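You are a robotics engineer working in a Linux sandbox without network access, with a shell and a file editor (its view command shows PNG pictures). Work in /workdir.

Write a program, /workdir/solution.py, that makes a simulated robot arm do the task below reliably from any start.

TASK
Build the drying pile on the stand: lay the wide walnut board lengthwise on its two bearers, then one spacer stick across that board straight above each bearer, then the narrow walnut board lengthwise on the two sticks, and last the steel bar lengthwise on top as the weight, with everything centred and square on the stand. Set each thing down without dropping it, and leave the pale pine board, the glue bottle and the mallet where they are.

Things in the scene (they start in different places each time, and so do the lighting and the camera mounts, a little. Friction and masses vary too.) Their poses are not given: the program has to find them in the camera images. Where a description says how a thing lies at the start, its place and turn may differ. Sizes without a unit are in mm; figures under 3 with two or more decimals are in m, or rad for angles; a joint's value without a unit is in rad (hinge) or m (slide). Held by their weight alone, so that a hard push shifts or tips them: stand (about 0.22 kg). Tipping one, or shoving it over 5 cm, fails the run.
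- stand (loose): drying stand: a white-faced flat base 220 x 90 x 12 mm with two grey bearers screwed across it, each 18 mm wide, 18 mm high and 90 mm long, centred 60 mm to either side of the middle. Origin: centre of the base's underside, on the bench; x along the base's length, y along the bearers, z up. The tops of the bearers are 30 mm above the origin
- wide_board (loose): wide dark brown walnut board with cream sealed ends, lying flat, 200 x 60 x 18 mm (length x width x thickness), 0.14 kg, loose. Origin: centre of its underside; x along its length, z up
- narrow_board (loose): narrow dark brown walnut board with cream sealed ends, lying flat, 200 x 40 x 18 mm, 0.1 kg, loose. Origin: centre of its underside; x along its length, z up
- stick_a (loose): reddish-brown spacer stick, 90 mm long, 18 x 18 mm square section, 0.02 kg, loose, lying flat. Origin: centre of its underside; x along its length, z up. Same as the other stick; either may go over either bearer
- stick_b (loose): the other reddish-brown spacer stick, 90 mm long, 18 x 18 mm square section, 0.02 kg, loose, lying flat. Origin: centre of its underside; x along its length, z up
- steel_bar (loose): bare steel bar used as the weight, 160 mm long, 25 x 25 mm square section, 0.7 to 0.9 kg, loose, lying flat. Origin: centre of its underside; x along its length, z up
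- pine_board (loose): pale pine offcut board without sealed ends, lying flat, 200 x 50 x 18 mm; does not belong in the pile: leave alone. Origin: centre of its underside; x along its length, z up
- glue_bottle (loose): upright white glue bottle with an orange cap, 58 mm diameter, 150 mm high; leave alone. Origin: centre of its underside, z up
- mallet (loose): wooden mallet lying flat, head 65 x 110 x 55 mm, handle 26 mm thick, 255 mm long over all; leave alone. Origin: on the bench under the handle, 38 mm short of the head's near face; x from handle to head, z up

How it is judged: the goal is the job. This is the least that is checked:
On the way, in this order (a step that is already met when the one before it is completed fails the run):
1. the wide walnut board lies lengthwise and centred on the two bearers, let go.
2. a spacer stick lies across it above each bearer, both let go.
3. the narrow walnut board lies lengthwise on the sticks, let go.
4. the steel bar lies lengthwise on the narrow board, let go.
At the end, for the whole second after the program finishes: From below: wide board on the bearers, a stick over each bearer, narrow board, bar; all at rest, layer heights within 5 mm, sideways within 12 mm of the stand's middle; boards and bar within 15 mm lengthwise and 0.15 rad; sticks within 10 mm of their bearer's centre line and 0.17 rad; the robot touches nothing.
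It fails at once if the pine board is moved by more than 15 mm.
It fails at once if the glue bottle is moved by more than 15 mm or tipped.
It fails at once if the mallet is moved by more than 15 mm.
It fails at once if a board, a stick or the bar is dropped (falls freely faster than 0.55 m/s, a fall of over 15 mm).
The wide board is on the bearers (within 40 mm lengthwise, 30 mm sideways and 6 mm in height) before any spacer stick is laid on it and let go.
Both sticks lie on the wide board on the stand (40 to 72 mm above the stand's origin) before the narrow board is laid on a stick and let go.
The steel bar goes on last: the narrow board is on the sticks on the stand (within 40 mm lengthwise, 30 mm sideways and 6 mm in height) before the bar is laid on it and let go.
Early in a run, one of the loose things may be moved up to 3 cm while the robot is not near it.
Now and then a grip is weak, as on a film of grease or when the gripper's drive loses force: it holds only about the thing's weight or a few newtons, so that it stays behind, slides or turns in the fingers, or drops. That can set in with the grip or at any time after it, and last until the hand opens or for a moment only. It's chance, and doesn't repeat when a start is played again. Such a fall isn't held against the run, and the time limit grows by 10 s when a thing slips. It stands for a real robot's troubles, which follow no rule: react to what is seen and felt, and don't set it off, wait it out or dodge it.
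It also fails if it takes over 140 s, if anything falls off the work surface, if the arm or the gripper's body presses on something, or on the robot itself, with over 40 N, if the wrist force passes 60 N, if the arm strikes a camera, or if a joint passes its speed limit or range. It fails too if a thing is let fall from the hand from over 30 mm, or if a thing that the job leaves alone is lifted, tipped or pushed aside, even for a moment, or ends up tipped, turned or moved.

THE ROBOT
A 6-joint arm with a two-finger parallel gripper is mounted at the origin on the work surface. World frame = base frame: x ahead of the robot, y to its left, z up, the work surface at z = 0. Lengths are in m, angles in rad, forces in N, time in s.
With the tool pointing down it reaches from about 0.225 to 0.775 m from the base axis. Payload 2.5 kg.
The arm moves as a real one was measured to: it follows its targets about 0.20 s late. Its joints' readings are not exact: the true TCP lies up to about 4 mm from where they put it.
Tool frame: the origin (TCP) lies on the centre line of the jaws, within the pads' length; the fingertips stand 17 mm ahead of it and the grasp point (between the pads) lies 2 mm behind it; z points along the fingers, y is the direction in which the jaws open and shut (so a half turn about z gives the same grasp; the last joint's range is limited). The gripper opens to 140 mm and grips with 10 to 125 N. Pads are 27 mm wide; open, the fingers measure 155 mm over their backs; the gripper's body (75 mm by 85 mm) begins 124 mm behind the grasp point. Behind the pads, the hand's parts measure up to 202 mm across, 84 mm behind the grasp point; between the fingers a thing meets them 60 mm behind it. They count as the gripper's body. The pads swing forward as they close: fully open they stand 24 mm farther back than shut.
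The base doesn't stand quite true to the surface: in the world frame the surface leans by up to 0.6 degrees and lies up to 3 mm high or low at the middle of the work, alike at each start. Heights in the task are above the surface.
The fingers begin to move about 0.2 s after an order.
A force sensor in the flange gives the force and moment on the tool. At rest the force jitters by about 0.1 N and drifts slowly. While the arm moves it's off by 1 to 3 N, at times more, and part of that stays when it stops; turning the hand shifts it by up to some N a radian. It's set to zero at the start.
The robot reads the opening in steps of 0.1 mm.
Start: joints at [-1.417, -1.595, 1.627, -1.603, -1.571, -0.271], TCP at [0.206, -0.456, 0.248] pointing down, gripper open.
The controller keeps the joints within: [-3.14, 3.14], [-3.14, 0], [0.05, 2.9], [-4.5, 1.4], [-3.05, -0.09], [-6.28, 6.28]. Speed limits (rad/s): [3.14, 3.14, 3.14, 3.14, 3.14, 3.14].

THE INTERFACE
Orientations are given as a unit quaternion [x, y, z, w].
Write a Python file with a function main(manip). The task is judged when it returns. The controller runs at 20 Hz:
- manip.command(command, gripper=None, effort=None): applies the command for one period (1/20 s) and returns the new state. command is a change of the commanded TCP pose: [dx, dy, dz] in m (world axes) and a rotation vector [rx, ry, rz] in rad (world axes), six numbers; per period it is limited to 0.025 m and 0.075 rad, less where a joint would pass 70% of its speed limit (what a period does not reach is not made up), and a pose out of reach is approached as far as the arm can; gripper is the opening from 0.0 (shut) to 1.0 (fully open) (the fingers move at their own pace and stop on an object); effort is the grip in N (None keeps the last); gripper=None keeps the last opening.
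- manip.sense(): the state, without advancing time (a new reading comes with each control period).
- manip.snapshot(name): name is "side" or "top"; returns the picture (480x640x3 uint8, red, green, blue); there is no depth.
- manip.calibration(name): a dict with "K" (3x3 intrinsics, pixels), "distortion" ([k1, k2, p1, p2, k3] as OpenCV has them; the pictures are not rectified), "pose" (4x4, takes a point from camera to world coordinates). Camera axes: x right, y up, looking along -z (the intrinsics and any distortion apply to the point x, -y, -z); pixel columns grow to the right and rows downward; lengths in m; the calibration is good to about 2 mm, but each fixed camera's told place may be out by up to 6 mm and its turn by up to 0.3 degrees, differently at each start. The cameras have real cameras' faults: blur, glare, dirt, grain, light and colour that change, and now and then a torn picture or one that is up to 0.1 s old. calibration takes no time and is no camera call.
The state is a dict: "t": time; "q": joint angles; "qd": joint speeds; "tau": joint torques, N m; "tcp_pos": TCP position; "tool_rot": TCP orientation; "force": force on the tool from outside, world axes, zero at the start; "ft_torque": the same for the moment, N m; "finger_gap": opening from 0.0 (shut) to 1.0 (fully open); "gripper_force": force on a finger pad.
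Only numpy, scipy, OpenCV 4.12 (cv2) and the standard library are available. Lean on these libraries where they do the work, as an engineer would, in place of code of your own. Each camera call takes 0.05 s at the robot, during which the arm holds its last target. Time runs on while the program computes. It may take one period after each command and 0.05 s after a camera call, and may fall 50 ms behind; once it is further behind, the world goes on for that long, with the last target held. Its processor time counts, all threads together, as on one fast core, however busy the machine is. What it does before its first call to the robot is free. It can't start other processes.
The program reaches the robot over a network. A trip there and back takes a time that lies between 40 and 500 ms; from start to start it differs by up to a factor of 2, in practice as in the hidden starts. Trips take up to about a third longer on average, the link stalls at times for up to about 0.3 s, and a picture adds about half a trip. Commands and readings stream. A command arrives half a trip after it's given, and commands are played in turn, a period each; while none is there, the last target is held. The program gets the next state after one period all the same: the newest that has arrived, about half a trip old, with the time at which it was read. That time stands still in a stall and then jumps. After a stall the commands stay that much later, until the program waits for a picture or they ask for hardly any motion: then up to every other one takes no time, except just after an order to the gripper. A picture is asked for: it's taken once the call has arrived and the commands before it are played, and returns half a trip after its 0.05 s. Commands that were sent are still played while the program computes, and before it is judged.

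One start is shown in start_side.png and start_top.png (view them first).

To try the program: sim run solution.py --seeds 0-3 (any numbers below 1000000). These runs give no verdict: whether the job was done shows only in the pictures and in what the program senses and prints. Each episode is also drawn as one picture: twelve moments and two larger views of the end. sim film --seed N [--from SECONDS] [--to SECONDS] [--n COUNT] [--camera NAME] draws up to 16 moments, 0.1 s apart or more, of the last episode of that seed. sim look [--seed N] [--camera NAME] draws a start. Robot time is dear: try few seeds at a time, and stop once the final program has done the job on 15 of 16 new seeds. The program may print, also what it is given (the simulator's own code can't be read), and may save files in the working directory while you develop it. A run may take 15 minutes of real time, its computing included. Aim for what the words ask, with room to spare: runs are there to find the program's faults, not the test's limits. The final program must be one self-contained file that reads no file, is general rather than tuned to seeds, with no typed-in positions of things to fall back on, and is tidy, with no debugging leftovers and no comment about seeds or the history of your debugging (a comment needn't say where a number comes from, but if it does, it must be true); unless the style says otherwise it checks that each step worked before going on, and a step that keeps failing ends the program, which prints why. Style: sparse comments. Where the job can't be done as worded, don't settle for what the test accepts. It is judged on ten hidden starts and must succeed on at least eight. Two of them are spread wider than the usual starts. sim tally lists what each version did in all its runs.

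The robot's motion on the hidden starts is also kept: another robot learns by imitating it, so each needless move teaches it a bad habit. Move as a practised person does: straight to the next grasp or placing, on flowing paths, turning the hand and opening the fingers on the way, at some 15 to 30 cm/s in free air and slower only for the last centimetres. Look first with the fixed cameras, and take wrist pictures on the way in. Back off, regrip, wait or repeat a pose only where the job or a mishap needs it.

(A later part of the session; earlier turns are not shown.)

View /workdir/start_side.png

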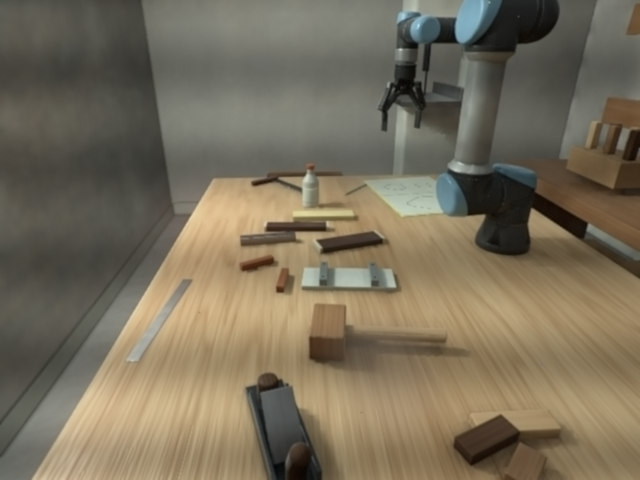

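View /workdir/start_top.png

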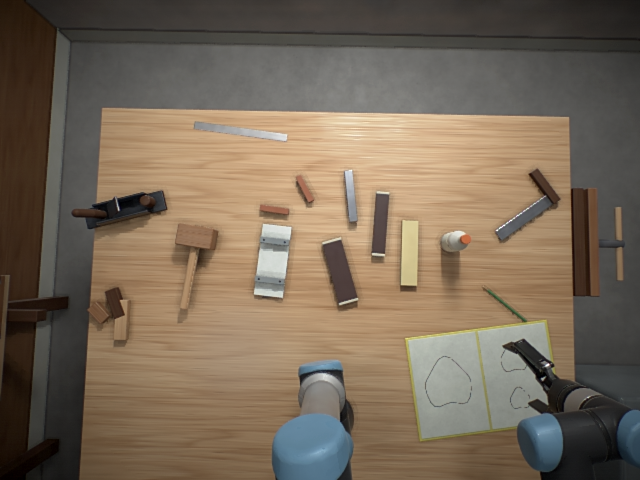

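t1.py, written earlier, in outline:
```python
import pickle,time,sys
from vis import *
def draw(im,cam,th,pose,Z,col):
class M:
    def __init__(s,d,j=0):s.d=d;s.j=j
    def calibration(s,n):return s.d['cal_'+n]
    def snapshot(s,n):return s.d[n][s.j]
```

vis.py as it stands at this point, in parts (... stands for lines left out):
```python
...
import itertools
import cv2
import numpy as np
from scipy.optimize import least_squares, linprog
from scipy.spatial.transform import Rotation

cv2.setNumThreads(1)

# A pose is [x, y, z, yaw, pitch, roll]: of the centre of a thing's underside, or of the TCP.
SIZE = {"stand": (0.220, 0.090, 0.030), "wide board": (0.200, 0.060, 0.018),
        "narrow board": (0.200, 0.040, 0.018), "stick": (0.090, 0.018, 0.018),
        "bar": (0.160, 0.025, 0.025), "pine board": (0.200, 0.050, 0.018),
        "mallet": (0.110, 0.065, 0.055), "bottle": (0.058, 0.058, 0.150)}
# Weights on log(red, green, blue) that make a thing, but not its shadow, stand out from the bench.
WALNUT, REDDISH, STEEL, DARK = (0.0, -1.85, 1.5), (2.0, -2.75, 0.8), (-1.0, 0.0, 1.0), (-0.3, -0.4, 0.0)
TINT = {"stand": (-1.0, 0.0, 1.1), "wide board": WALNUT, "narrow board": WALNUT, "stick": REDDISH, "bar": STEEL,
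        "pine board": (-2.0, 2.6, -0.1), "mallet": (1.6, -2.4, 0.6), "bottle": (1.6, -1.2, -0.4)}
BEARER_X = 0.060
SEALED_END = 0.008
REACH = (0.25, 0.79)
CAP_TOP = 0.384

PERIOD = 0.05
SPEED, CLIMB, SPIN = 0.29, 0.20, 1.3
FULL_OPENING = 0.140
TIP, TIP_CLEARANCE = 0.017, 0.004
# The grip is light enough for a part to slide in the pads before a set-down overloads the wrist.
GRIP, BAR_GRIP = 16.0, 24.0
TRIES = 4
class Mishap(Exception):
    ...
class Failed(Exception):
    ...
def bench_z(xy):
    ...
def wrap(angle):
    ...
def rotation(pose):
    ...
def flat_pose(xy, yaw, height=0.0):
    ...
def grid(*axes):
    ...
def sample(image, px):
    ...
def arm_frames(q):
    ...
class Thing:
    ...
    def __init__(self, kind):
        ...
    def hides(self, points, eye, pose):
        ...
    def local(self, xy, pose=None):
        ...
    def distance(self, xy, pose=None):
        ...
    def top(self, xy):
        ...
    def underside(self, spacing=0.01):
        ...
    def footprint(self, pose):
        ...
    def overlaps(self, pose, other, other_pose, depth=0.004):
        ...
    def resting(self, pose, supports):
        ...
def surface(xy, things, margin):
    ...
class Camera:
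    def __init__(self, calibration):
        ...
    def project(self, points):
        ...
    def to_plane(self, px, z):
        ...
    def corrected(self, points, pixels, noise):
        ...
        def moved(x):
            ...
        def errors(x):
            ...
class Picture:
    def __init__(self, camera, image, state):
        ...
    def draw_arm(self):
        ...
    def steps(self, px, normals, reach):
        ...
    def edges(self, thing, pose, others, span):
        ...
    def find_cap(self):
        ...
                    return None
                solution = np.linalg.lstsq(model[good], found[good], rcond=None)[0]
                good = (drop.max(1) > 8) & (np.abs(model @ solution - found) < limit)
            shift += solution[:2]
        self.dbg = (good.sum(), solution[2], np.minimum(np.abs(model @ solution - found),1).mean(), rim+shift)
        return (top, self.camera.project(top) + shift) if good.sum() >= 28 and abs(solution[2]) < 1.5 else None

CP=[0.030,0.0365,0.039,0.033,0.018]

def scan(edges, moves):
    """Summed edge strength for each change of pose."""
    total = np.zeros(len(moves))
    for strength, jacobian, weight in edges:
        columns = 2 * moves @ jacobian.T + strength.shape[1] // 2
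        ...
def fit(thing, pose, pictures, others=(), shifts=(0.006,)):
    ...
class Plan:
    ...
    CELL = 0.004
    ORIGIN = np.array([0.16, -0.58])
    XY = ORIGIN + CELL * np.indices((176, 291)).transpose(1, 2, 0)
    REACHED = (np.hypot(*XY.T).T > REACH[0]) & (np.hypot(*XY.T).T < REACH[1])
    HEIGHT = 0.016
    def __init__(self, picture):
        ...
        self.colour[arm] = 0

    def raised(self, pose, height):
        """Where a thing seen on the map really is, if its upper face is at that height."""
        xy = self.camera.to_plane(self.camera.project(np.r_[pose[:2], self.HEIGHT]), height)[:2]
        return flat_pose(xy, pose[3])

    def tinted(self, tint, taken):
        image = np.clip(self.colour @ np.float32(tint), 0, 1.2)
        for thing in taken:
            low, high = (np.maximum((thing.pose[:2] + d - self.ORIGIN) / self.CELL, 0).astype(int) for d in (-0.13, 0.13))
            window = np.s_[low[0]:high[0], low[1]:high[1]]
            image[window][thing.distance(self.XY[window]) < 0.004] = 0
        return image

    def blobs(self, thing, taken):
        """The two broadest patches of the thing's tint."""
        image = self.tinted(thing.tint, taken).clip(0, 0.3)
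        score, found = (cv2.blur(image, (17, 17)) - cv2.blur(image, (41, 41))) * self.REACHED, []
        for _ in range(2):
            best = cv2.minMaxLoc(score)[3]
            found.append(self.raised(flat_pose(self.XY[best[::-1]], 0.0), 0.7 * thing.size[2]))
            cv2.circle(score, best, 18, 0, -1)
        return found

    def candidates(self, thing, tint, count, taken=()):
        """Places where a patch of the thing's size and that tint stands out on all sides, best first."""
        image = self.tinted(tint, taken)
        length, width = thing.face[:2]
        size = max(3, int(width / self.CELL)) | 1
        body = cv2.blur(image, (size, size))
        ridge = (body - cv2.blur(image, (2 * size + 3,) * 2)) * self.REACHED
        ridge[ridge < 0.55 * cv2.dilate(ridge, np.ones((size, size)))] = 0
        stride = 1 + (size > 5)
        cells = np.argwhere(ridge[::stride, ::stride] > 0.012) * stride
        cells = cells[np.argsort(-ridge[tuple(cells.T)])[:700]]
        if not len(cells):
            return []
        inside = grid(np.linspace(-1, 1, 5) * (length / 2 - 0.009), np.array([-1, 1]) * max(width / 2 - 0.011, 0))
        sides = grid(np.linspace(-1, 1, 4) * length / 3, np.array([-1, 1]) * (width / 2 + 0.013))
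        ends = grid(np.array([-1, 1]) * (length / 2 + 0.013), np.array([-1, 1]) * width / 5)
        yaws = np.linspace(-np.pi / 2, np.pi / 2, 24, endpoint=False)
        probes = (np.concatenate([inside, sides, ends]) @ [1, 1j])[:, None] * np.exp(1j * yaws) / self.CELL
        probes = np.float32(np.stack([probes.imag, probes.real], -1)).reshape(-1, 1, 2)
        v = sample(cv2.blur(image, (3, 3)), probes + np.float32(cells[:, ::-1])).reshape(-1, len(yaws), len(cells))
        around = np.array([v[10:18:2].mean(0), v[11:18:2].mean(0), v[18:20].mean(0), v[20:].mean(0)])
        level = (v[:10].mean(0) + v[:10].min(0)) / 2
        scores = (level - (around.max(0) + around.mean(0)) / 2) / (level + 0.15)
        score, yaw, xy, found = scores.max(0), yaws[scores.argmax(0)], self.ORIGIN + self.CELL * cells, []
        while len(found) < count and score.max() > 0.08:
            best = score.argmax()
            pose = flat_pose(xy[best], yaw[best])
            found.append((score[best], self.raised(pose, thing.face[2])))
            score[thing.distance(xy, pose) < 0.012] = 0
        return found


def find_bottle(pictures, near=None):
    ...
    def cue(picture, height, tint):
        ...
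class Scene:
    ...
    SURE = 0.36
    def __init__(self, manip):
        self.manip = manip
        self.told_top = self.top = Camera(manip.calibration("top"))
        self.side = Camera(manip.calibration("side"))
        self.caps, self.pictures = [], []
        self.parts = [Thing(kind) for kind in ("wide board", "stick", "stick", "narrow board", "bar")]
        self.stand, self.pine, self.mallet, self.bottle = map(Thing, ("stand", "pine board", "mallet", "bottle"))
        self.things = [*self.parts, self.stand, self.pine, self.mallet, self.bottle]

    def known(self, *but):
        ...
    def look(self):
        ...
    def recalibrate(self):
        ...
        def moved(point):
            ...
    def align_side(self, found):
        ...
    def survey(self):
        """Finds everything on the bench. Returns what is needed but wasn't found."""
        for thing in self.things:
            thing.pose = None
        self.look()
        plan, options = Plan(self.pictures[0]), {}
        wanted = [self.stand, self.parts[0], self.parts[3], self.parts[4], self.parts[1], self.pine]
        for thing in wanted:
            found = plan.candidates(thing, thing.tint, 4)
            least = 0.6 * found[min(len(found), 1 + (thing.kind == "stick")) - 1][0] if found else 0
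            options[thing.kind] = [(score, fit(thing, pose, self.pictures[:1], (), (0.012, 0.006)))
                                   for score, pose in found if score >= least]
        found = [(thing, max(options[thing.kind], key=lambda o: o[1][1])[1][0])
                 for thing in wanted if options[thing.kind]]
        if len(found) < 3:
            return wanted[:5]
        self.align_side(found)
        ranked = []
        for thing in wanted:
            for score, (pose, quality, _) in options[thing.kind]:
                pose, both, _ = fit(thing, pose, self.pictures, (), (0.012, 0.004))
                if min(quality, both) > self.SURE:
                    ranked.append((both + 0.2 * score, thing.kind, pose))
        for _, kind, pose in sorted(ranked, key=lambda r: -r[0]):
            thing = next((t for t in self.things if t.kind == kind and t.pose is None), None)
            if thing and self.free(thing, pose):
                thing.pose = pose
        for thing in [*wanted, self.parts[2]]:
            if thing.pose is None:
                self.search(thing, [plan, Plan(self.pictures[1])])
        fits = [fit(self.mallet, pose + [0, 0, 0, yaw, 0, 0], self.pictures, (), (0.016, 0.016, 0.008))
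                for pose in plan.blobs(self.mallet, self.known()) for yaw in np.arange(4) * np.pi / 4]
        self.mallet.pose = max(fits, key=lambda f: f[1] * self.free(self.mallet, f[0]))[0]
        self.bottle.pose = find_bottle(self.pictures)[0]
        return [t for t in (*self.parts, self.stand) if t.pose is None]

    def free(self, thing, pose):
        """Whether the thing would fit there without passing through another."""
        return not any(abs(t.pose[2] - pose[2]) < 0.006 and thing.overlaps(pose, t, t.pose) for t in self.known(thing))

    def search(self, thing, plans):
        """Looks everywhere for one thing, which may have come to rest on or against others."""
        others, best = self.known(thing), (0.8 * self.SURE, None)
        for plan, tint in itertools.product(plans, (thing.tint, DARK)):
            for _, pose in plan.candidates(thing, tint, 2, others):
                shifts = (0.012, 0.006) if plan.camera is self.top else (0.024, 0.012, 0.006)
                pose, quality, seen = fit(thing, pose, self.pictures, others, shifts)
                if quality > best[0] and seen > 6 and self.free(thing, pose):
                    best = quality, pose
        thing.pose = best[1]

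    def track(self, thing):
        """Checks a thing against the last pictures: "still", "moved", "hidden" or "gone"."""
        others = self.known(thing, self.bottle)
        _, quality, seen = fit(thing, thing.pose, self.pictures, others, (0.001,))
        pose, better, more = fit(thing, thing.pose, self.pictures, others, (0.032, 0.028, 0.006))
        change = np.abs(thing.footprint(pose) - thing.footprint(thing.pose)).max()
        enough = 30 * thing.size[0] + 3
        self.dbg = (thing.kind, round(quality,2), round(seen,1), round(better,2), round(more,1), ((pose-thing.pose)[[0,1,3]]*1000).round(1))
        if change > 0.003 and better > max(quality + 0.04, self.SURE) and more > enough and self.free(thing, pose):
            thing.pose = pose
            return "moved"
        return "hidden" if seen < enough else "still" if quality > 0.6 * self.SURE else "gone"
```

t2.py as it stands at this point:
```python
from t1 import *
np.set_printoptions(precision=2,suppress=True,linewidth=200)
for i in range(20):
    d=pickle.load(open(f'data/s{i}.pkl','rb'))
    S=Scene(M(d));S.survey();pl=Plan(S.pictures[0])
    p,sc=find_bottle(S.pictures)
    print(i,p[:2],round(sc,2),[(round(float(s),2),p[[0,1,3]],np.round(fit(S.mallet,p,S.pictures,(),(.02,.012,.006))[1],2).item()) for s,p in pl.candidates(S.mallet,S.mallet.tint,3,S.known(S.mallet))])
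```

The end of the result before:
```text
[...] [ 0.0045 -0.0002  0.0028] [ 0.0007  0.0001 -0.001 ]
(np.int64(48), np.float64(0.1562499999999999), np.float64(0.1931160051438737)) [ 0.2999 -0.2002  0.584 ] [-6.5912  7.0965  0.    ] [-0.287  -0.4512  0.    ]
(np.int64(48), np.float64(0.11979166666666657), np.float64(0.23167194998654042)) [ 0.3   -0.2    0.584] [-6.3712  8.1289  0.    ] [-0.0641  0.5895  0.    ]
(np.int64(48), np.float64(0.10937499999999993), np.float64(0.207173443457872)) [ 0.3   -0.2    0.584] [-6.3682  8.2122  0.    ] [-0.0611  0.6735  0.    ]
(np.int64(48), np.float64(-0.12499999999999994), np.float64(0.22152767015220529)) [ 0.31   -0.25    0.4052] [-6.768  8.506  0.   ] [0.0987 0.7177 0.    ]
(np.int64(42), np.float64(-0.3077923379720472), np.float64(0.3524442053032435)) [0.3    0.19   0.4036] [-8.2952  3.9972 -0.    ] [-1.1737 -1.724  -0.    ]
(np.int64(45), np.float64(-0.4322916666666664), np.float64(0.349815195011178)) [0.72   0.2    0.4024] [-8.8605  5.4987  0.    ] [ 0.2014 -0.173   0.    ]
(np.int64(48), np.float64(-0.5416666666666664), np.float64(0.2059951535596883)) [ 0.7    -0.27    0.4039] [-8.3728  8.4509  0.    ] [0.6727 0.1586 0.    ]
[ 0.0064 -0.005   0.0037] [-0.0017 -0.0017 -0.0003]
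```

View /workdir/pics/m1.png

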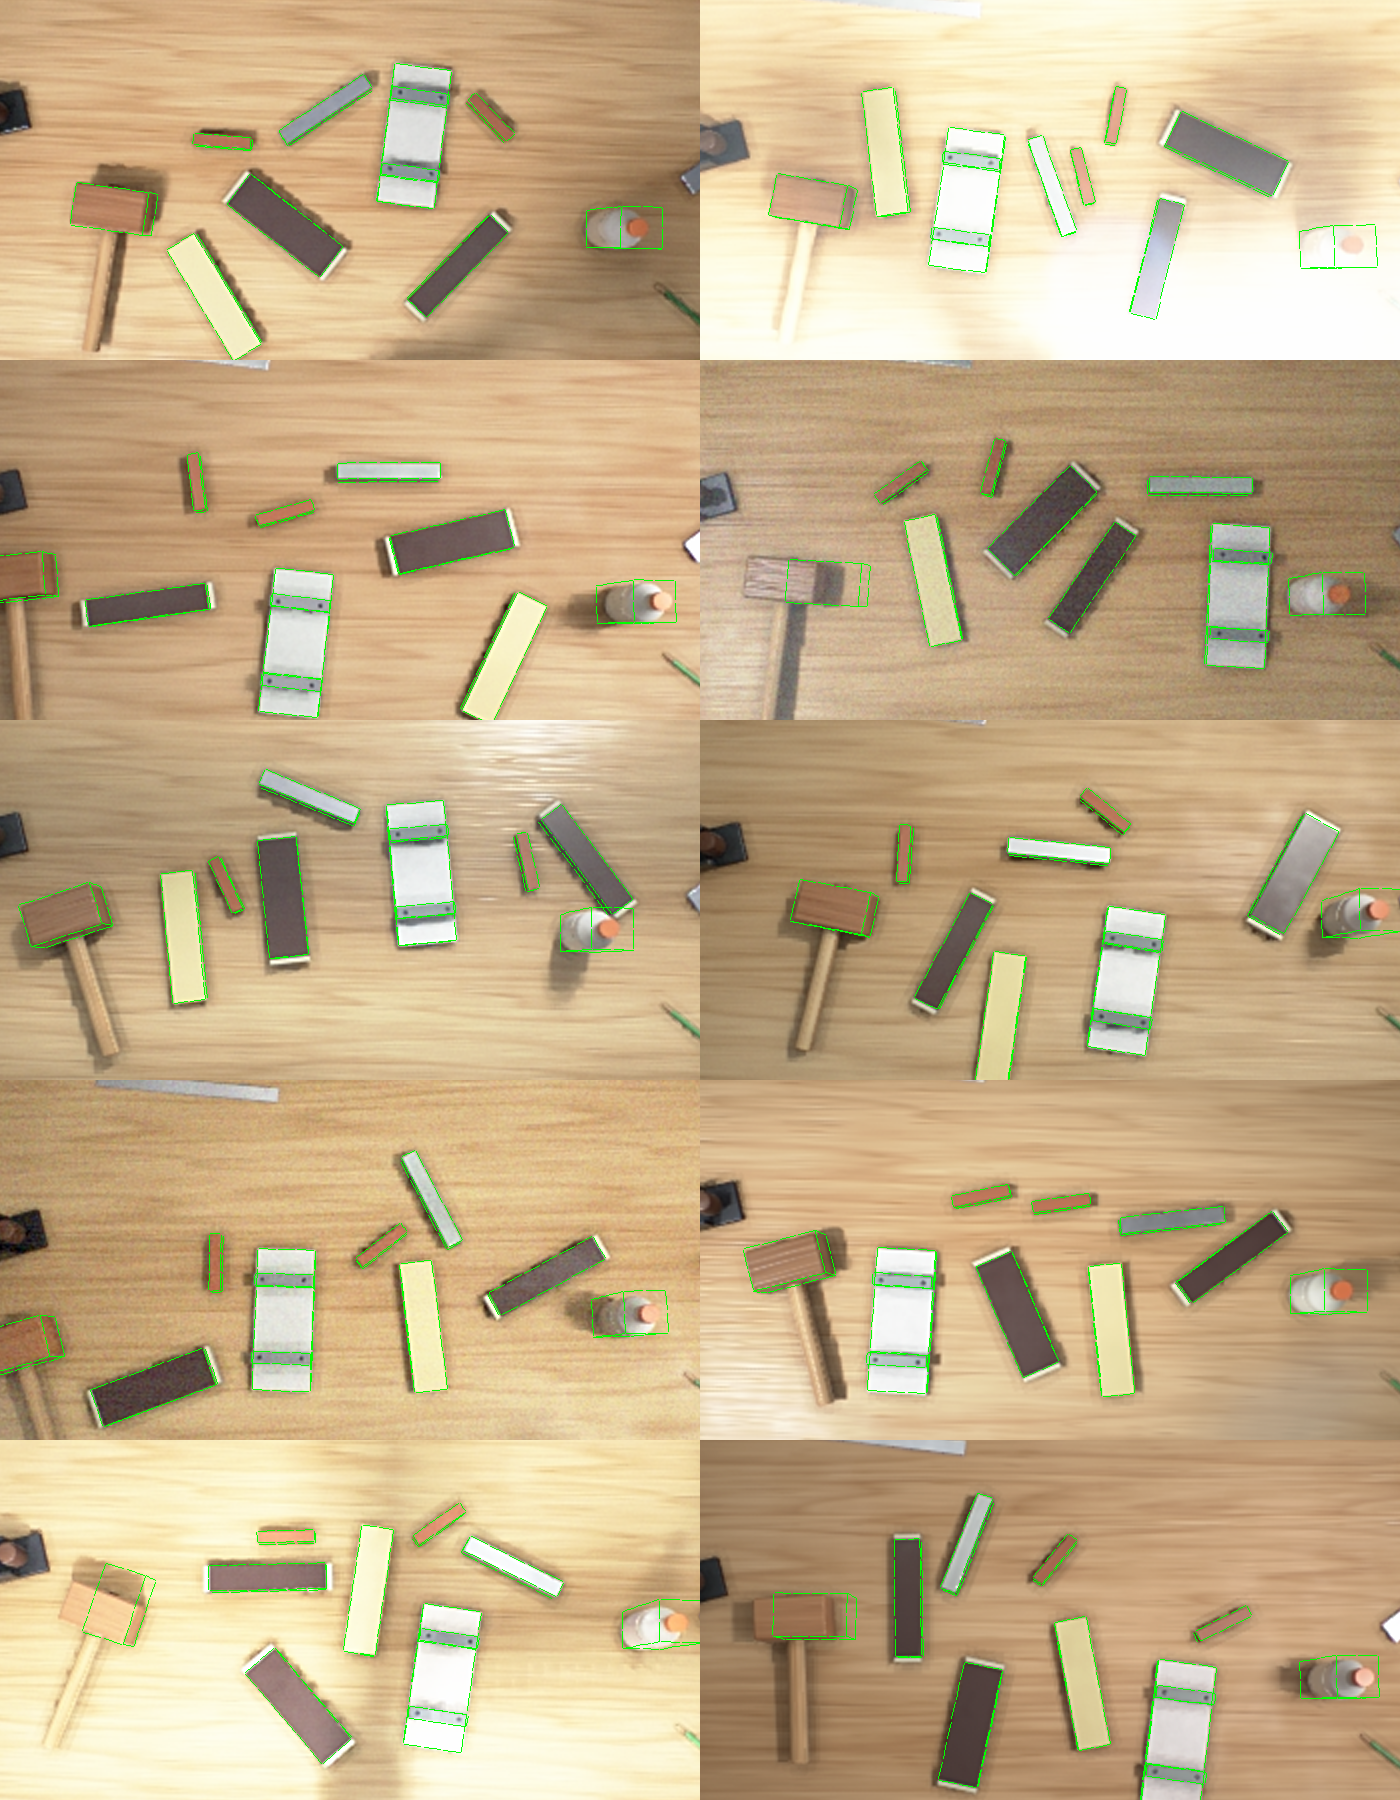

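```bash
cd /workdir; python3 - <<'E'
s=open('vis.py').read()
a=s.index('    def blobs(');b=s.index('    def candidates(');s=s[:a]+s[b:]
a=s.index('        fits = [fit(self.mallet');b=s.index('        self.bottle.pose = find_b');s=s[:a]+s[b:]
s=s.replace('"mallet": (1.6, -2.4, 0.6), ','').replace('"mallet": (0.110, 0.065, 0.055), ','')
s=s.replace("self.pine, self.mallet, self.bottle","self.pine, self.bottle").replace('"pine board", "mallet", "bottle"','"pine board", "bottle"')
s=s.replace("SEALED_END = 0.008\n","SEALED_END = 0.008\nMALLET_HEIGHT = 0.055\n")
s=s.replace("CP=[0.030,0.0365,0.039,0.033,0.018]","CP=[0.030,0.0354,0.038,0.037,0.018]")
a=s.index('    def search(');b=s.index('    def track(')
s=s[:a]+'''    def search(self, thing, plans, fallen=False):
        """Looks everywhere for one thing. One that has fallen may lie on or against others."""
        others, best = self.known(thing, self.bottle), (0.8 * self.SURE, None)
        for plan, tint in itertools.product(plans, (thing.tint, DARK)):
            shifts = (0.012, 0.006) if plan.camera is self.top else (0.024, 0.012, 0.006)
            for _, pose in plan.candidates(thing, tint, 2, others):
                pose, quality, seen = fit(thing, pose, self.pictures, others, shifts)
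                if quality > best[0] and seen > 6 and self.free(thing, pose):
                    best = quality, pose
        if fallen and best[0] < 1.3 * self.SURE:
            starts = [pose for tint in (thing.tint, DARK) for _, pose in plans[0].candidates(thing, tint, 5)]
            for pose in starts:
                pose = plans[0].lifted(pose, thing, others)
                for shifts in ((0.016,), (0.008, 0.006)):
                    pose = thing.resting(fit(thing, pose, self.pictures, others, shifts)[0], others)
                pose, quality, seen = fit(thing, pose, self.pictures, others, (0.003,))
                if quality > best[0] and seen > 6:
                    best = quality, pose
        thing.pose = best[1]

'''+s[b:]
s=s.replace('''    def tinted(self''','''    def lifted(self, pose, thing, supports):
        """Where a candidate really is, if it rests on the things under it."""
        px = self.camera.project(pose[:3] + [0, 0, thing.size[2]])
        for _ in range(2):
            height = thing.resting(pose, supports)[2] + thing.size[2]
            pose = flat_pose(self.camera.to_plane(px, height), pose[3])
        return thing.resting(pose, supports)

    def tinted(self''')
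open('vis.py','w').write(s)
E
cat > act.py <<'E'


def tip_reach(opening):
    """How far the fingertips stand ahead of the TCP: they swing back as the fingers open."""
    return TIP - 0.1 * (0.999 - np.sqrt(1 - (opening / 0.2 - 0.049) ** 2))


def hand_points(opening):
    """Points on the underside of the hand, about the TCP: the fingertips first, then the linkage."""
    half, knuckle, tip = opening / 2, 0.063 + 0.27 * opening, -tip_reach(opening)
    rows = [(0.0135, half, tip), (0.0135, half + 0.009, tip), (0.0135, half + 0.016, 0.025),
            (0.018, (half + 0.016 + knuckle) / 2, 0.05), (0.02, knuckle, 0.075), (0.02, knuckle / 2, 0.075),
            (0.045, 0.02, 0.12)]
    return np.concatenate([grid([-x, x], [-y, y], [z]) for x, y, z in rows])


def placed(points, pose):
    return points @ np.swapaxes(rotation(pose), -1, -2) + pose[..., None, :3]


def ease(t, duration, ramp=0.45):
    """Rises from 0 to 1 over the duration, with soft ramps at both ends and a steady speed between."""
    ramp = min(ramp, duration / 2)

    def run(t):
        t = np.maximum(t, 0)
        return np.where(t < ramp, t / 2 - ramp / (2 * np.pi) * np.sin(np.pi * t / ramp), t - ramp / 2)
    return (run(t) - run(t - duration + ramp)) / (duration - ramp)


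def travel_time(distance, speed, ramp=0.45):
    """Time for a distance, speeding up no harder than a longer move does."""
    return distance / speed + ramp if distance > speed * ramp else 2 * np.sqrt(distance * ramp / speed) + 1e-3


def plan_arc(start, goal, points, things):
    """Poses, one per period, of a single rise, swing and descent that keeps the points clear."""
    def level(share, bow):
        poses = start + share[:, None] * (goal - start)
        poses[:, :2] += np.outer(bow * np.sin(np.pi * share), sideways)
        return poses
    length = np.linalg.norm(goal[:2] - start[:2])
    sideways = (goal - start)[1::-1] * [-1, 1] / (length + 1e-9)
    share, best = np.linspace(0, 1, 41), (np.inf, None)
    for bow in (0, 0.03, -0.03, 0.06, -0.06, 0.1, -0.1):
        poses = level(share, bow)
        swept = placed(points, poses * [1, 1, 0, 1, 1, 1])
        xy, below = swept[..., :2], swept[..., 2]
        leaving, arriving = (np.linalg.norm(xy - xy[end], axis=2).max(1) for end in (0, -1))
        away = np.minimum(leaving, arriving)
        floor = surface(xy, [t for t in things if t.kind != "bottle"], 0.012) + 0.014
        floor = np.maximum(floor, (MALLET_HEIGHT + 0.01) * (away[:, None] > 0.022))
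        for thing in things:
            if thing.kind == "bottle":
                near = thing.distance(xy) < np.minimum(0.005 + away[:, None] / 2, 0.03)
                floor[near] = thing.size[2] + 0.025
        need = (floor - below).max(1)
        apex = max(need[away > 0.002].max(initial=0) + 0.008, start[2], goal[2])
        path = np.linalg.norm(np.diff(poses[:, :2], axis=0), axis=1).sum()
        swing = max(travel_time(path, SPEED), travel_time(np.abs(goal - start)[3:].max(), SPIN), 0.3)
        t = np.linspace(0, swing, 60)
        height, out, back = (np.interp(ease(t, swing), share, v) for v in (need, leaving, arriving))
        height[(out < 0.002) | (back < 0.002)] = 0
        rise, lead = vertical_timing(start[2], apex, t, height, 0.3)
        fall, tail = vertical_timing(goal[2], apex, t, height[::-1], 0.4)
        total = max(lead + swing + tail, rise + fall)
        cost = total + 3 * abs(bow) + 8 * (apex - max(start[2], goal[2]))
        if cost < best[0] and np.hypot(*poses[:, :2].T).max() < max(0.77, *np.hypot(*poses[[0, -1], :2].T)) + 1e-6:
            t = np.linspace(0, total, int(np.ceil(total / PERIOD)) + 1)[1:]
            arc = level(ease(t - lead, swing), bow)
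            arc[:, 2] = (start[2] + (apex - start[2]) * ease(t, rise, 0.3)
                         - (apex - goal[2]) * ease(t - total + fall, fall, 0.4))
            best = cost, arc
        if bow == 0 and need.max() + below.min() < SIZE["bottle"][2]:
            break
    return best[1]


def vertical_timing(low, apex, t, height, ramp):
    """Duration of a rise, and how long before the swing it must begin to stay above the heights."""
    quick = max(travel_time(apex - low, CLIMB, ramp), 0.1)
    for duration in (*np.linspace(max(t[-1], quick), quick, 4)[:-1][:3 * (apex - low > 0.1)], quick):
        leads = np.arange(0, duration + 0.02, 0.02)
        clear = (low + (apex - low) * ease(t + leads[:, None], duration, ramp) >= height - 1e-4).all(1)
        lead = leads[clear.argmax()] if clear.any() else duration
        if lead == 0:
            break
    return duration, lead


class Arm:
    def __init__(self, manip):
        self.manip, self.state = manip, manip.sense()
        self.DOWN = Rotation.from_euler("x", np.pi)
        angles = (Rotation.from_quat(self.state["tool_rot"]) * self.DOWN).as_euler("ZYX")
        self.pose = np.r_[self.state["tcp_pos"], angles]
        self.opening, self.held, self.forces = FULL_OPENING, None, []

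    @property
    def gap(self):
        return self.state["finger_gap"] * FULL_OPENING

    def step(self, pose=None, opening=None, effort=None):
        pose = self.pose if pose is None else pose
        turn = Rotation.from_euler("ZYX", pose[3:]) * Rotation.from_euler("ZYX", self.pose[3:]).inv()
        order = None if opening is None else opening / FULL_OPENING
        self.state = self.manip.command(np.r_[pose[:3] - self.pose[:3], turn.as_rotvec()], order, effort)
        self.pose = pose.copy()
        self.opening = self.opening if opening is None else opening
        self.forces.append(self.state["force"][2])

    def lost(self):
        return self.held is not None and self.gap < self.held.size[1] - 0.005

    def follow(self, poses, opening=None):
        """Plays a path. A new opening is ordered once the fingers have risen clear."""
        start = self.pose
        for pose in poses:
            clear = np.linalg.norm(pose[:2] - start[:2]) > 0.004 or pose[2] > start[2] + 0.03 or pose[2] < start[2]
            speed = pose - self.pose
            self.step(pose, opening if clear and opening != self.opening else None)
            if self.lost():
                for share in (0.7, 0.4, 0.15):
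                    self.step(self.pose + share * speed * [1, 1, speed[2] > 0, 1, 1, 1])
                raise Mishap(f"the {self.held.kind} slipped out of the fingers")

    def line(self, goal, speed=CLIMB, opening=None):
        change = goal - self.pose
        duration = max(travel_time(np.linalg.norm(change[:3]), speed, 0.4),
                       travel_time(np.abs(change[3:]).max(), SPIN), 0.2)
        t = np.linspace(0, duration, int(np.ceil(duration / PERIOD)) + 1)[1:]
        self.follow(self.pose + ease(t, duration, 0.4)[:, None] * change, opening)

    def nearest_yaw(self, yaw):
        """The yaw, of those a half turn apart, that is nearest and keeps the last joint in range."""
        turn = wrap(yaw - self.pose[3])
        joint = self.state["q"][5] - turn
        return self.pose[3] + turn + np.pi * np.sign(joint) * (abs(joint) > 4.7)

    def wait(self, done, seconds):
        self.state = self.manip.sense()
        for _ in range(int(seconds / PERIOD)):
            if done():
                return True
            self.step()
        return done()

    def touch_down(self, level):
        """Creeps down until the part rests. A part that has tilted in the pads is pressed level."""
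        unloaded = np.median(self.forces[-12:])
        for _ in range(120):
            z, force = self.state["tcp_pos"][2], self.forces[-1] - unloaded
            if force > (3.5 if z < level + 0.0015 else 16):
                self.pose, pose = self.pose, np.r_[self.pose[:2], z - 0.0001, self.pose[3:]]
                self.step(pose)
                return z - level
            if z < level - 0.006:
                break
            target = min(self.pose[2], max(self.pose[2] - 0.0006, z - 0.002))
            self.follow([np.r_[self.pose[:2], target, self.pose[3:]]])
        raise Mishap(f"nothing was felt under the {self.held.kind}")


class Job:
    LAYERS = (0.030, 0.048, 0.048, 0.066, 0.084)

    def __init__(self, manip):
        self.scene, self.arm = Scene(manip), Arm(manip)
        self.parts = self.scene.parts
        self.offsets = [0.0, -BEARER_X, BEARER_X, 0.0, 0.0]
        self.unsure = set(self.scene.things)

    def goal(self, part):
        stand, index = self.scene.stand.pose, self.parts.index(part)
        xy = stand[:2] + self.offsets[index] * np.array([np.cos(stand[3]), np.sin(stand[3])])
        return flat_pose(xy, stand[3] + np.pi / 2 * (part.kind == "stick"), self.LAYERS[index])

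    def error(self, part):
        """How far a part is from its place: along and across the stand, in height, in yaw."""
        goal = self.goal(part)
        return np.array([*self.scene.stand.local(part.pose, np.r_[goal[:3], self.scene.stand.pose[3]]),
                         part.pose[2] - goal[2], wrap(part.pose[3] - goal[3])])

    def in_place(self, part):
        limits = (0.0065, 0.008, 0.004, 0.11) if part.kind == "stick" else (0.010, 0.008, 0.004, 0.09)
        return (np.abs(self.error(part)) < limits).all()

    def share_bearers(self):
        def distance():
            return sum(np.linalg.norm(p.pose[:2] - self.goal(p)[:2]) ** 0.5 for p in self.parts[1:3])
        before = distance()
        self.offsets[1:3] = self.offsets[2:0:-1]
        if distance() > before:
            self.offsets[1:3] = self.offsets[2:0:-1]

    def check(self, things):
        """Takes pictures and updates the things' poses; a change is confirmed by a second look."""
        scene = self.scene
        scene.look()
        seen = {thing: scene.track(thing) for thing in things}
        changed = [thing for thing in things if seen[thing] in ("moved", "gone")]
        if changed:
            scene.look()
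            seen.update({thing: scene.track(thing) for thing in changed})
        bottle, score = find_bottle(scene.pictures, scene.bottle.pose)
        if score > 0.35:
            scene.bottle.pose = bottle
        self.unsure = (self.unsure - set(things)) | {t for t in things if seen[t] == "hidden"}
        for thing in things:
            if seen[thing] == "gone" and thing is not scene.pine:
                raise Mishap(f"the {thing.kind} isn't where it was")

    def neighbours(self, part):
        return [t for t in self.scene.known(part, self.scene.bottle, self.scene.stand)
                if t.pose[2] < 0.015 and t.distance(part.pose[:2]) < part.size[1] / 2 + 0.06]

    def tool_pose(self, part, pose, grip):
        """The TCP's pose for a part's pose; the grip is where the TCP is along and above the part."""
        yaw = self.arm.nearest_yaw(pose[3])
        return np.r_[pose[:3] + rotation(pose) @ grip, yaw, pose[4:] * round(np.cos(yaw - pose[3]))]

    def choose_grip(self, part, goal):
        """The grip and opening that leave the hand most room, both here and at the goal."""
        length, width, _ = part.size
        others, best = self.scene.known(part), (-np.inf,)
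        shifts = (0, 0.006, -0.006) if part.kind == "bar" else np.array([0, 1, -1, 2, -2]) * length / 13
        for shift, play in itertools.product(shifts, (0.012, 0.009, 0.006)):
            grip = np.array([shift, 0, TIP_CLEARANCE + tip_reach(width)])
            points = hand_points(width + 2 * play)
            ends = [placed(points + grip, part.pose), placed(points + grip, goal + [0, 0, 0, self.flip(part, goal), 0, 0])]
            hand = np.concatenate(ends)
            room = min(np.where(hand[:, 2] < t.top(hand[:, :2]) + 0.001, t.distance(hand[:, :2]), 1).min()
                       - 0.006 * (t.kind == "bottle") for t in others)
            merit = min(play, room) - 0.1 * abs(shift)
            if merit > best[0]:
                best = merit, grip, width + 2 * play
            if merit >= 0.012:
                break
        _, grip, opening = best
        tips = placed(hand_points(width)[:8] + grip, part.pose)
        tips = np.concatenate([tips, placed(hand_points(opening)[:8] + grip, part.pose)])
        grip[2] += max((surface(tips[:, :2], others, 0) + 0.003 - tips[:, 2]).max(), 0)
        return grip, opening

    @staticmethod
    def flip(part, goal):
        """The half turn, if any, that makes the goal's yaw the nearer one for the part."""
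        return part.pose[3] + wrap(goal[3] - part.pose[3]) - goal[3]

    def swing(self, pose, opening=None, load=None):
        arm = self.arm
        points = hand_points(max(arm.opening, opening or 0) if load is None else arm.gap)
        if load is not None:
            points = np.concatenate([points, load])
        arm.follow(plan_arc(arm.pose, pose, points, self.scene.known(arm.held)), opening)

    def pick(self, part, goal):
        """Grips a part; returns the TCP's position on it, in the frame of the hand."""
        arm, scene = self.arm, self.scene
        grip, opening = self.choose_grip(part, goal())
        if part in self.unsure:
            self.swing(self.tool_pose(part, part.pose, grip + [0, 0, 0.055]), opening)
            self.check([part, *self.neighbours(part)])
            grip, opening = self.choose_grip(part, goal())
        self.swing(self.tool_pose(part, part.pose, grip), opening)
        effort = BAR_GRIP if part.kind == "bar" else GRIP
        arm.step(opening=0.0, effort=effort)
        arm.held = part
        pile = [p for p in self.parts if p is not part and self.in_place(p)]
        waiting = [p for p in self.parts if p is not part and p not in pile]
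        self.check([scene.stand, *pile[-1:], *waiting[:1]])
        if not all(map(self.in_place, pile)):
            raise Mishap("the pile has shifted")
        firm = arm.wait(lambda: arm.state["gripper_force"] > 0.6 * effort or arm.lost(), 1.0)
        if not firm or abs(arm.gap - part.size[1]) > 0.004:
            raise Mishap(f"no firm grip on the {part.kind}")
        return rotation(arm.pose).T @ (arm.pose[:3] - part.pose[:3]) * [1, 0, 1], not pile

    def put(self, part, grip, goal, look_first):
        arm = self.arm

        def tool(height):
            pose = np.r_[goal()[:3], arm.nearest_yaw(goal()[3]), 0, 0]
            pose[:3] += rotation(pose) @ grip + [0, 0, height]
            return pose
        load = part.underside(0.025) - grip
        if look_first:
            self.swing(tool(0.035), load=load)
            part.pose = np.r_[arm.pose[:3] - rotation(arm.pose) @ grip, arm.pose[3:]]
            self.check([self.scene.stand])
        self.swing(tool(0.001), load=load)
        height = arm.touch_down(tool(0)[2])
        part.pose = np.r_[arm.pose[:2] - (rotation(arm.pose) @ grip)[:2], goal()[2], arm.pose[3], 0, 0]
        self.let_go()
        return height

    def let_go(self):
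        self.arm.step(opening=self.arm.held.size[1] + 0.016)
        self.arm.held = None

    def released(self):
        if not self.arm.wait(lambda: self.arm.gap > self.arm.opening - 0.006, 2.0):
            raise Failed("the fingers don't open")

    def move(self, part, goal):
        grip, first = self.pick(part, goal)
        height = self.put(part, grip, goal, first or self.scene.stand in self.unsure)
        waiting = [p for p in self.parts if p is not part and not self.in_place(p)][:1]
        self.check(waiting + [t for p in waiting for t in self.neighbours(p)])
        self.released()
        if abs(height) > 0.004:
            raise Mishap(f"the {part.kind} came to rest {height * 1000:.0f} mm off its height")

    def stand_back(self):
        """Draws the hand up and towards the base, out of the top camera's view of the work."""
        pose = self.arm.pose * [1, 1, 1, 1, 0, 0]
        pose[:2] *= min(0.3 / np.linalg.norm(pose[:2]), 1)
        pose[2] = 0.17
        self.swing(pose)

    def recover(self, part):
        pass

    def run(self):
        scene = self.scene
        for _ in range(TRIES):
            missing = scene.survey()
            if not missing:
                break
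        else:
            raise Failed("can't find the " + ", ".join(t.kind for t in missing))
        self.share_bearers()
        for part in self.parts:
            self.move(part, lambda: self.goal(part))
        self.stand_back()
        self.check([scene.stand, *self.parts])


def main(manip):
    try:
        Job(manip).run()
    except Failed as reason:
        print("Stopped:", reason)
E
cat > harness.py <<'E'

_main = main
def main(manip):
    import pickle, time, traceback
    rec = dict(log=[], looks=[], cal={n: manip.calibration(n) for n in ('top', 'side')})
    class W:
        def calibration(s, n): return manip.calibration(n)
        def sense(s): return manip.sense()
        def command(s, c, g=None, e=None):
            r = manip.command(c, g, e); rec['log'].append((np.array(c), g, e, r)); return r
        def snapshot(s, n):
            im = manip.snapshot(n); rec['looks'].append((n, im, manip.sense())); return im
    def T(): return '%5.2f' % manip.sense()['t']
    out = []
    def say(*a): out.append(' '.join(map(str, (T(),) + a)))
    tr = Scene.track
    def track(s, t):
        r = tr(s, t); say('   ', r, *s.dbg); return r
    Scene.track = track
    fc = Picture.find_cap
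    def find_cap(s):
        r = fc(s)
        say('  cap', None if r is None else ((s.camera.to_plane(r[1], r[0][2]) - r[0])[:2] * 1000).round(1), np.abs(s.state['qd'][:3]).max().round(2)); return r
    Picture.find_cap = find_cap
    td = Arm.touch_down
    def touch(s, l):
        r = td(s, l); say('touch', s.held.kind, round(r * 1000, 1), 'gap', round(s.gap * 1000, 1), 'grip', round(s.state['gripper_force'], 1)); return r
    Arm.touch_down = touch
    rc = Job.recover
    def recover(s, *a):
        say('RECOVER'); r = rc(s, *a); say('  ->', [(p.kind, None if p.pose is None else p.pose.round(3)) for p in s.parts]); return r
    Job.recover = recover
    sv = Scene.survey
    def survey(s):
        r = sv(s); say('survey', [t.kind for t in r]); rec['survey'] = [(t.kind, None if t.pose is None else t.pose.copy()) for t in s.things]; return r
    Scene.survey = survey
    J = []
    ji = Job.__init__
    def init(s, m): ji(s, m); J.append(s)
    Job.__init__ = init
    key = int(rec['cal']['top']['pose'][0, 3] * 1e6)
    try:
        _main(W())
        j = J[0]; sc = j.scene
        sc.stand.pose = fit(sc.stand, sc.stand.pose, sc.pictures, sc.known(sc.stand, sc.bottle))[0]
        for p in j.parts:
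            p.pose, q, n = fit(p, p.pose, sc.pictures, sc.known(p, sc.bottle), (.012, .006))
            print('FINAL', p.kind, (j.error(p) * 1000).round(1), round(q, 2), round(n))
    except Exception:
        traceback.print_exc(); print(traceback.format_exc())
    finally:
        open(f'data/r{key}.txt', 'w').write('\n'.join(out))
        pickle.dump(rec, open(f'data/r{key}.pkl', 'wb')); print('KEY', key)
E
cat vis.py act.py > solution.py
cat > t4.py <<'E'
import pickle,time
from solution import *
np.set_printoptions(precision=3,suppress=True,linewidth=200)
from t1 import M
for i in range(20):
    d=pickle.load(open(f'data/s{i}.pkl','rb'));J=Job(M(d));J.scene.survey();J.share_bearers();msg='';tot=0;t=time.process_time()
    for p in J.parts:
        g,o=J.choose_grip(p,J.goal(p));a=J.tool_pose(p,p.pose,g)
        A=plan_arc(J.arm.pose,a,hand_points(o),J.scene.known());J.arm.pose=a
        goal=J.goal(p);goal[3]+=J.flip(p,goal);b=J.tool_pose(p,goal,g)
        B=plan_arc(a,b,np.r_[hand_points(p.size[1]),p.underside(.025)-g],J.scene.known(p));J.arm.pose=b;p.pose=goal
        msg+=' |%d %d: %.1fs z%d %.1fs z%d'%(g[0]*1000,(o-p.size[1])*500+.5,len(A)/20,A[:,2].max()*1000,len(B)/20,B[:,2].max()*1000)
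        assert np.allclose(B[-1],b) and np.allclose(A[-1],a)
        tot=max(tot,*[np.abs(np.diff(X,axis=0)[:,3]).max() for X in(A,B)])
        if i==0 and p is J.parts[1]:print(B)
    print(i,msg,round(tot,3),round(time.process_time()-t,2))
E
OMP_NUM_THREADS=1 python3 t4.py
```

```text
[[ 0.66  -0.13   0.021 -0.825  0.     0.   ]
 [ 0.66  -0.13   0.022 -0.825  0.     0.   ]
 [ 0.66  -0.13   0.026 -0.825  0.     0.   ]
 [ 0.66  -0.13   0.032 -0.825  0.     0.   ]
 [ 0.66  -0.13   0.04  -0.825  0.     0.   ]
 [ 0.66  -0.129  0.05  -0.826  0.     0.   ]
 [ 0.659 -0.129  0.059 -0.83   0.     0.   ]
 [ 0.657 -0.127  0.069 -0.839  0.     0.   ]
 [ 0.654 -0.124  0.078 -0.856  0.     0.   ]
 [ 0.648 -0.119  0.086 -0.882  0.     0.   ]
 [ 0.641 -0.113  0.091 -0.915  0.     0.   ]
 [ 0.632 -0.105  0.093 -0.956  0.     0.   ]
 [ 0.622 -0.096  0.094 -1.002  0.     0.   ]
 [ 0.611 -0.087  0.094 -1.052  0.     0.   ]
 [ 0.6   -0.078  0.094 -1.101  0.     0.   ]
 [ 0.59  -0.068  0.094 -1.151  0.     0.   ]
 [ 0.579 -0.059  0.094 -1.201  0.     0.   ]
 [ 0.568 -0.05   0.094 -1.251  0.     0.   ]
 [ 0.557 -0.04   0.094 -1.3    0.     0.   ]
 [ 0.546 -0.031  0.094 -1.35   0.     0.   ]
 [ 0.536 -0.022  0.094 -1.4    0.     0.   ]
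 [ 0.525 -0.012  0.094 -1.45   0.     0.   ]
 [ 0.514 -0.003  0.094 -1.499  0.     0.   ]
 [ 0.503  0.006  0.094 -1.549  0.     0.   ]
 [ 0.493  0.015  0.094 -1.595  0.     0.   ]
 [ 0.484  0.023  0.094 -1.636  0.     0.   ]
 [ 0.477  0.029  0.094 -1.67   0.     0.   ]
 [ 0.472  0.034  0.092 -1.695  0.     0.   ]
 [ 0.468  0.037  0.089 -1.713  0.     0.   ]
 [ 0.466  0.039  0.084 -1.722  0.     0.   ]
 [ 0.465  0.04   0.078 -1.726  0.     0.   ]
 [ 0.465  0.04   0.073 -1.727  0.     0.   ]
 [ 0.465  0.04   0.07  -1.727  0.     0.   ]
 [ 0.465  0.04   0.069 -1.727  0.     0.   ]
 [ 0.465  0.04   0.069 -1.727  0.     0.   ]]
0  |30 6: 2.3s z248 1.8s z90 |0 12: 1.6s z88 1.8s z94 |0 12: 1.7s z103 1.2s z94 |0 12: 1.8s z100 1.8s z107 |0 12: 1.6s z120 1.4s z126 0.054 0.08
1  |0 12: 2.9s z248 2.4s z90 |0 12: 1.6s z88 1.9s z94 |0 12: 1.9s z104 1.8s z94 |0 12: 1.6s z101 1.5s z108 |0 12: 2.1s z121 1.9s z126 0.063 0.05
2  |0 12: 3.0s z248 2.0s z90 |0 12: 2.0s z88 2.0s z94 |0 12: 1.9s z104 1.8s z94 |0 12: 2.5s z86 2.5s z108 |0 12: 1.4s z121 1.4s z127 0.064 0.05
3  |0 12: 2.7s z248 1.6s z90 |0 12: 1.7s z88 1.4s z94 |0 12: 1.9s z104 2.1s z109 |0 12: 2.2s z102 2.2s z108 |0 12: 2.5s z121 2.4s z127 0.061 0.05
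4  |-30 9: 3.3s z248 2.3s z90 |0 12: 1.9s z88 1.9s z94 |0 12: 1.8s z104 1.6s z94 |0 12: 2.6s z101 2.6s z108 |0 12: 1.8s z121 1.8s z127 0.064 0.07
5  |0 12: 2.2s z248 2.3s z90 |0 12: 2.1s z88 2.0s z94 |0 12: 2.4s z102 2.5s z94 |0 12: 3.1s z100 3.1s z107 |0 12: 1.7s z120 1.6s z125 0.064 0.05
6  |0 12: 2.6s z248 1.8s z90 |0 12: 1.6s z88 1.6s z94 |0 12: 1.6s z103 1.6s z108 |0 12: 1.8s z101 1.8s z108 |0 12: 2.0s z121 1.9s z126 0.065 0.05
7  |0 12: 2.6s z248 1.4s z90 |0 12: 2.1s z88 2.1s z94 |0 12: 2.2s z103 1.9s z94 |-30 6: 2.6s z101 2.5s z107 |0 12: 1.9s z120 1.6s z125 0.051 0.06
8  |0 12: 2.2s z248 1.5s z90 |0 12: 1.9s z88 1.9s z94 |0 12: 1.9s z103 1.4s z94 |0 12: 1.4s z86 1.7s z108 |0 12: 2.1s z121 1.9s z126 0.064 0.05
9  |0 12: 2.3s z248 1.6s z90 |0 12: 2.2s z88 2.0s z94 |0 12: 2.8s z104 2.8s z94 |0 12: 2.9s z86 2.9s z108 |0 12: 1.8s z121 1.6s z127 0.064 0.06
10  |0 12: 2.9s z248 1.7s z90 |0 12: 1.6s z88 1.3s z94 |0 12: 1.9s z103 1.8s z94 |0 12: 1.4s z101 1.6s z107 |0 12: 1.6s z120 1.4s z126 0.065 0.06
11  |0 12: 2.3s z248 2.2s z90 |0 12: 1.8s z88 1.9s z94 |0 9: 1.8s z103 1.6s z94 |0 12: 1.9s z86 1.9s z107 |0 12: 1.4s z120 1.2s z125 0.065 0.13
12  |0 12: 2.4s z248 1.8s z90 |0 12: 1.9s z88 1.9s z94 |0 12: 1.8s z103 1.3s z94 |0 12: 1.6s z86 1.8s z107 |0 12: 2.0s z120 1.9s z126 0.065 0.05
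13  |0 6: 2.9s z248 1.9s z90 |0 12: 2.4s z88 2.2s z94 |0 12: 2.8s z104 2.8s z94 |0 12: 1.5s z102 1.6s z108 |0 12: 2.0s z121 1.9s z127 0.064 0.07
14  |0 12: 3.0s z248 1.6s z90 |0 12: 1.9s z88 1.9s z94 |0 12: 1.9s z103 1.9s z94 |0 12: 1.7s z86 2.3s z202 |0 12: 1.8s z120 1.6s z126 0.065 0.07
15  |30 6: 2.8s z248 2.0s z108 |0 12: 1.8s z88 1.6s z94 |0 12: 2.2s z103 2.3s z94 |0 12: 1.7s z101 1.8s z108 |0 12: 2.0s z121 1.9s z126 0.064 0.09
16  |0 12: 3.4s z248 1.8s z90 |0 12: 1.6s z88 1.6s z94 |0 12: 2.0s z103 1.9s z94 |-15 12: 2.0s z86 2.2s z107 |0 12: 1.9s z120 1.8s z126 0.064 0.07
17  |0 12: 2.8s z248 1.4s z90 |0 12: 1.9s z88 1.4s z94 |0 12: 1.8s z102 1.9s z107 |0 12: 2.6s z100 2.5s z107 |0 12: 2.4s z120 2.3s z125 0.064 0.07
18  |0 12: 2.8s z248 1.6s z90 |0 12: 1.7s z88 1.4s z94 |0 12: 1.9s z103 2.0s z94 |0 12: 1.9s z101 1.9s z108 |0 12: 1.9s z121 1.8s z126 0.064 0.08
19  |0 12: 2.9s z248 1.9s z90 |0 12: 2.0s z88 2.1s z94 |0 12: 1.6s z104 1.2s z94 |0 12: 2.3s z86 2.4s z108 |0 12: 2.4s z121 2.3s z127 0.065 0.1
```

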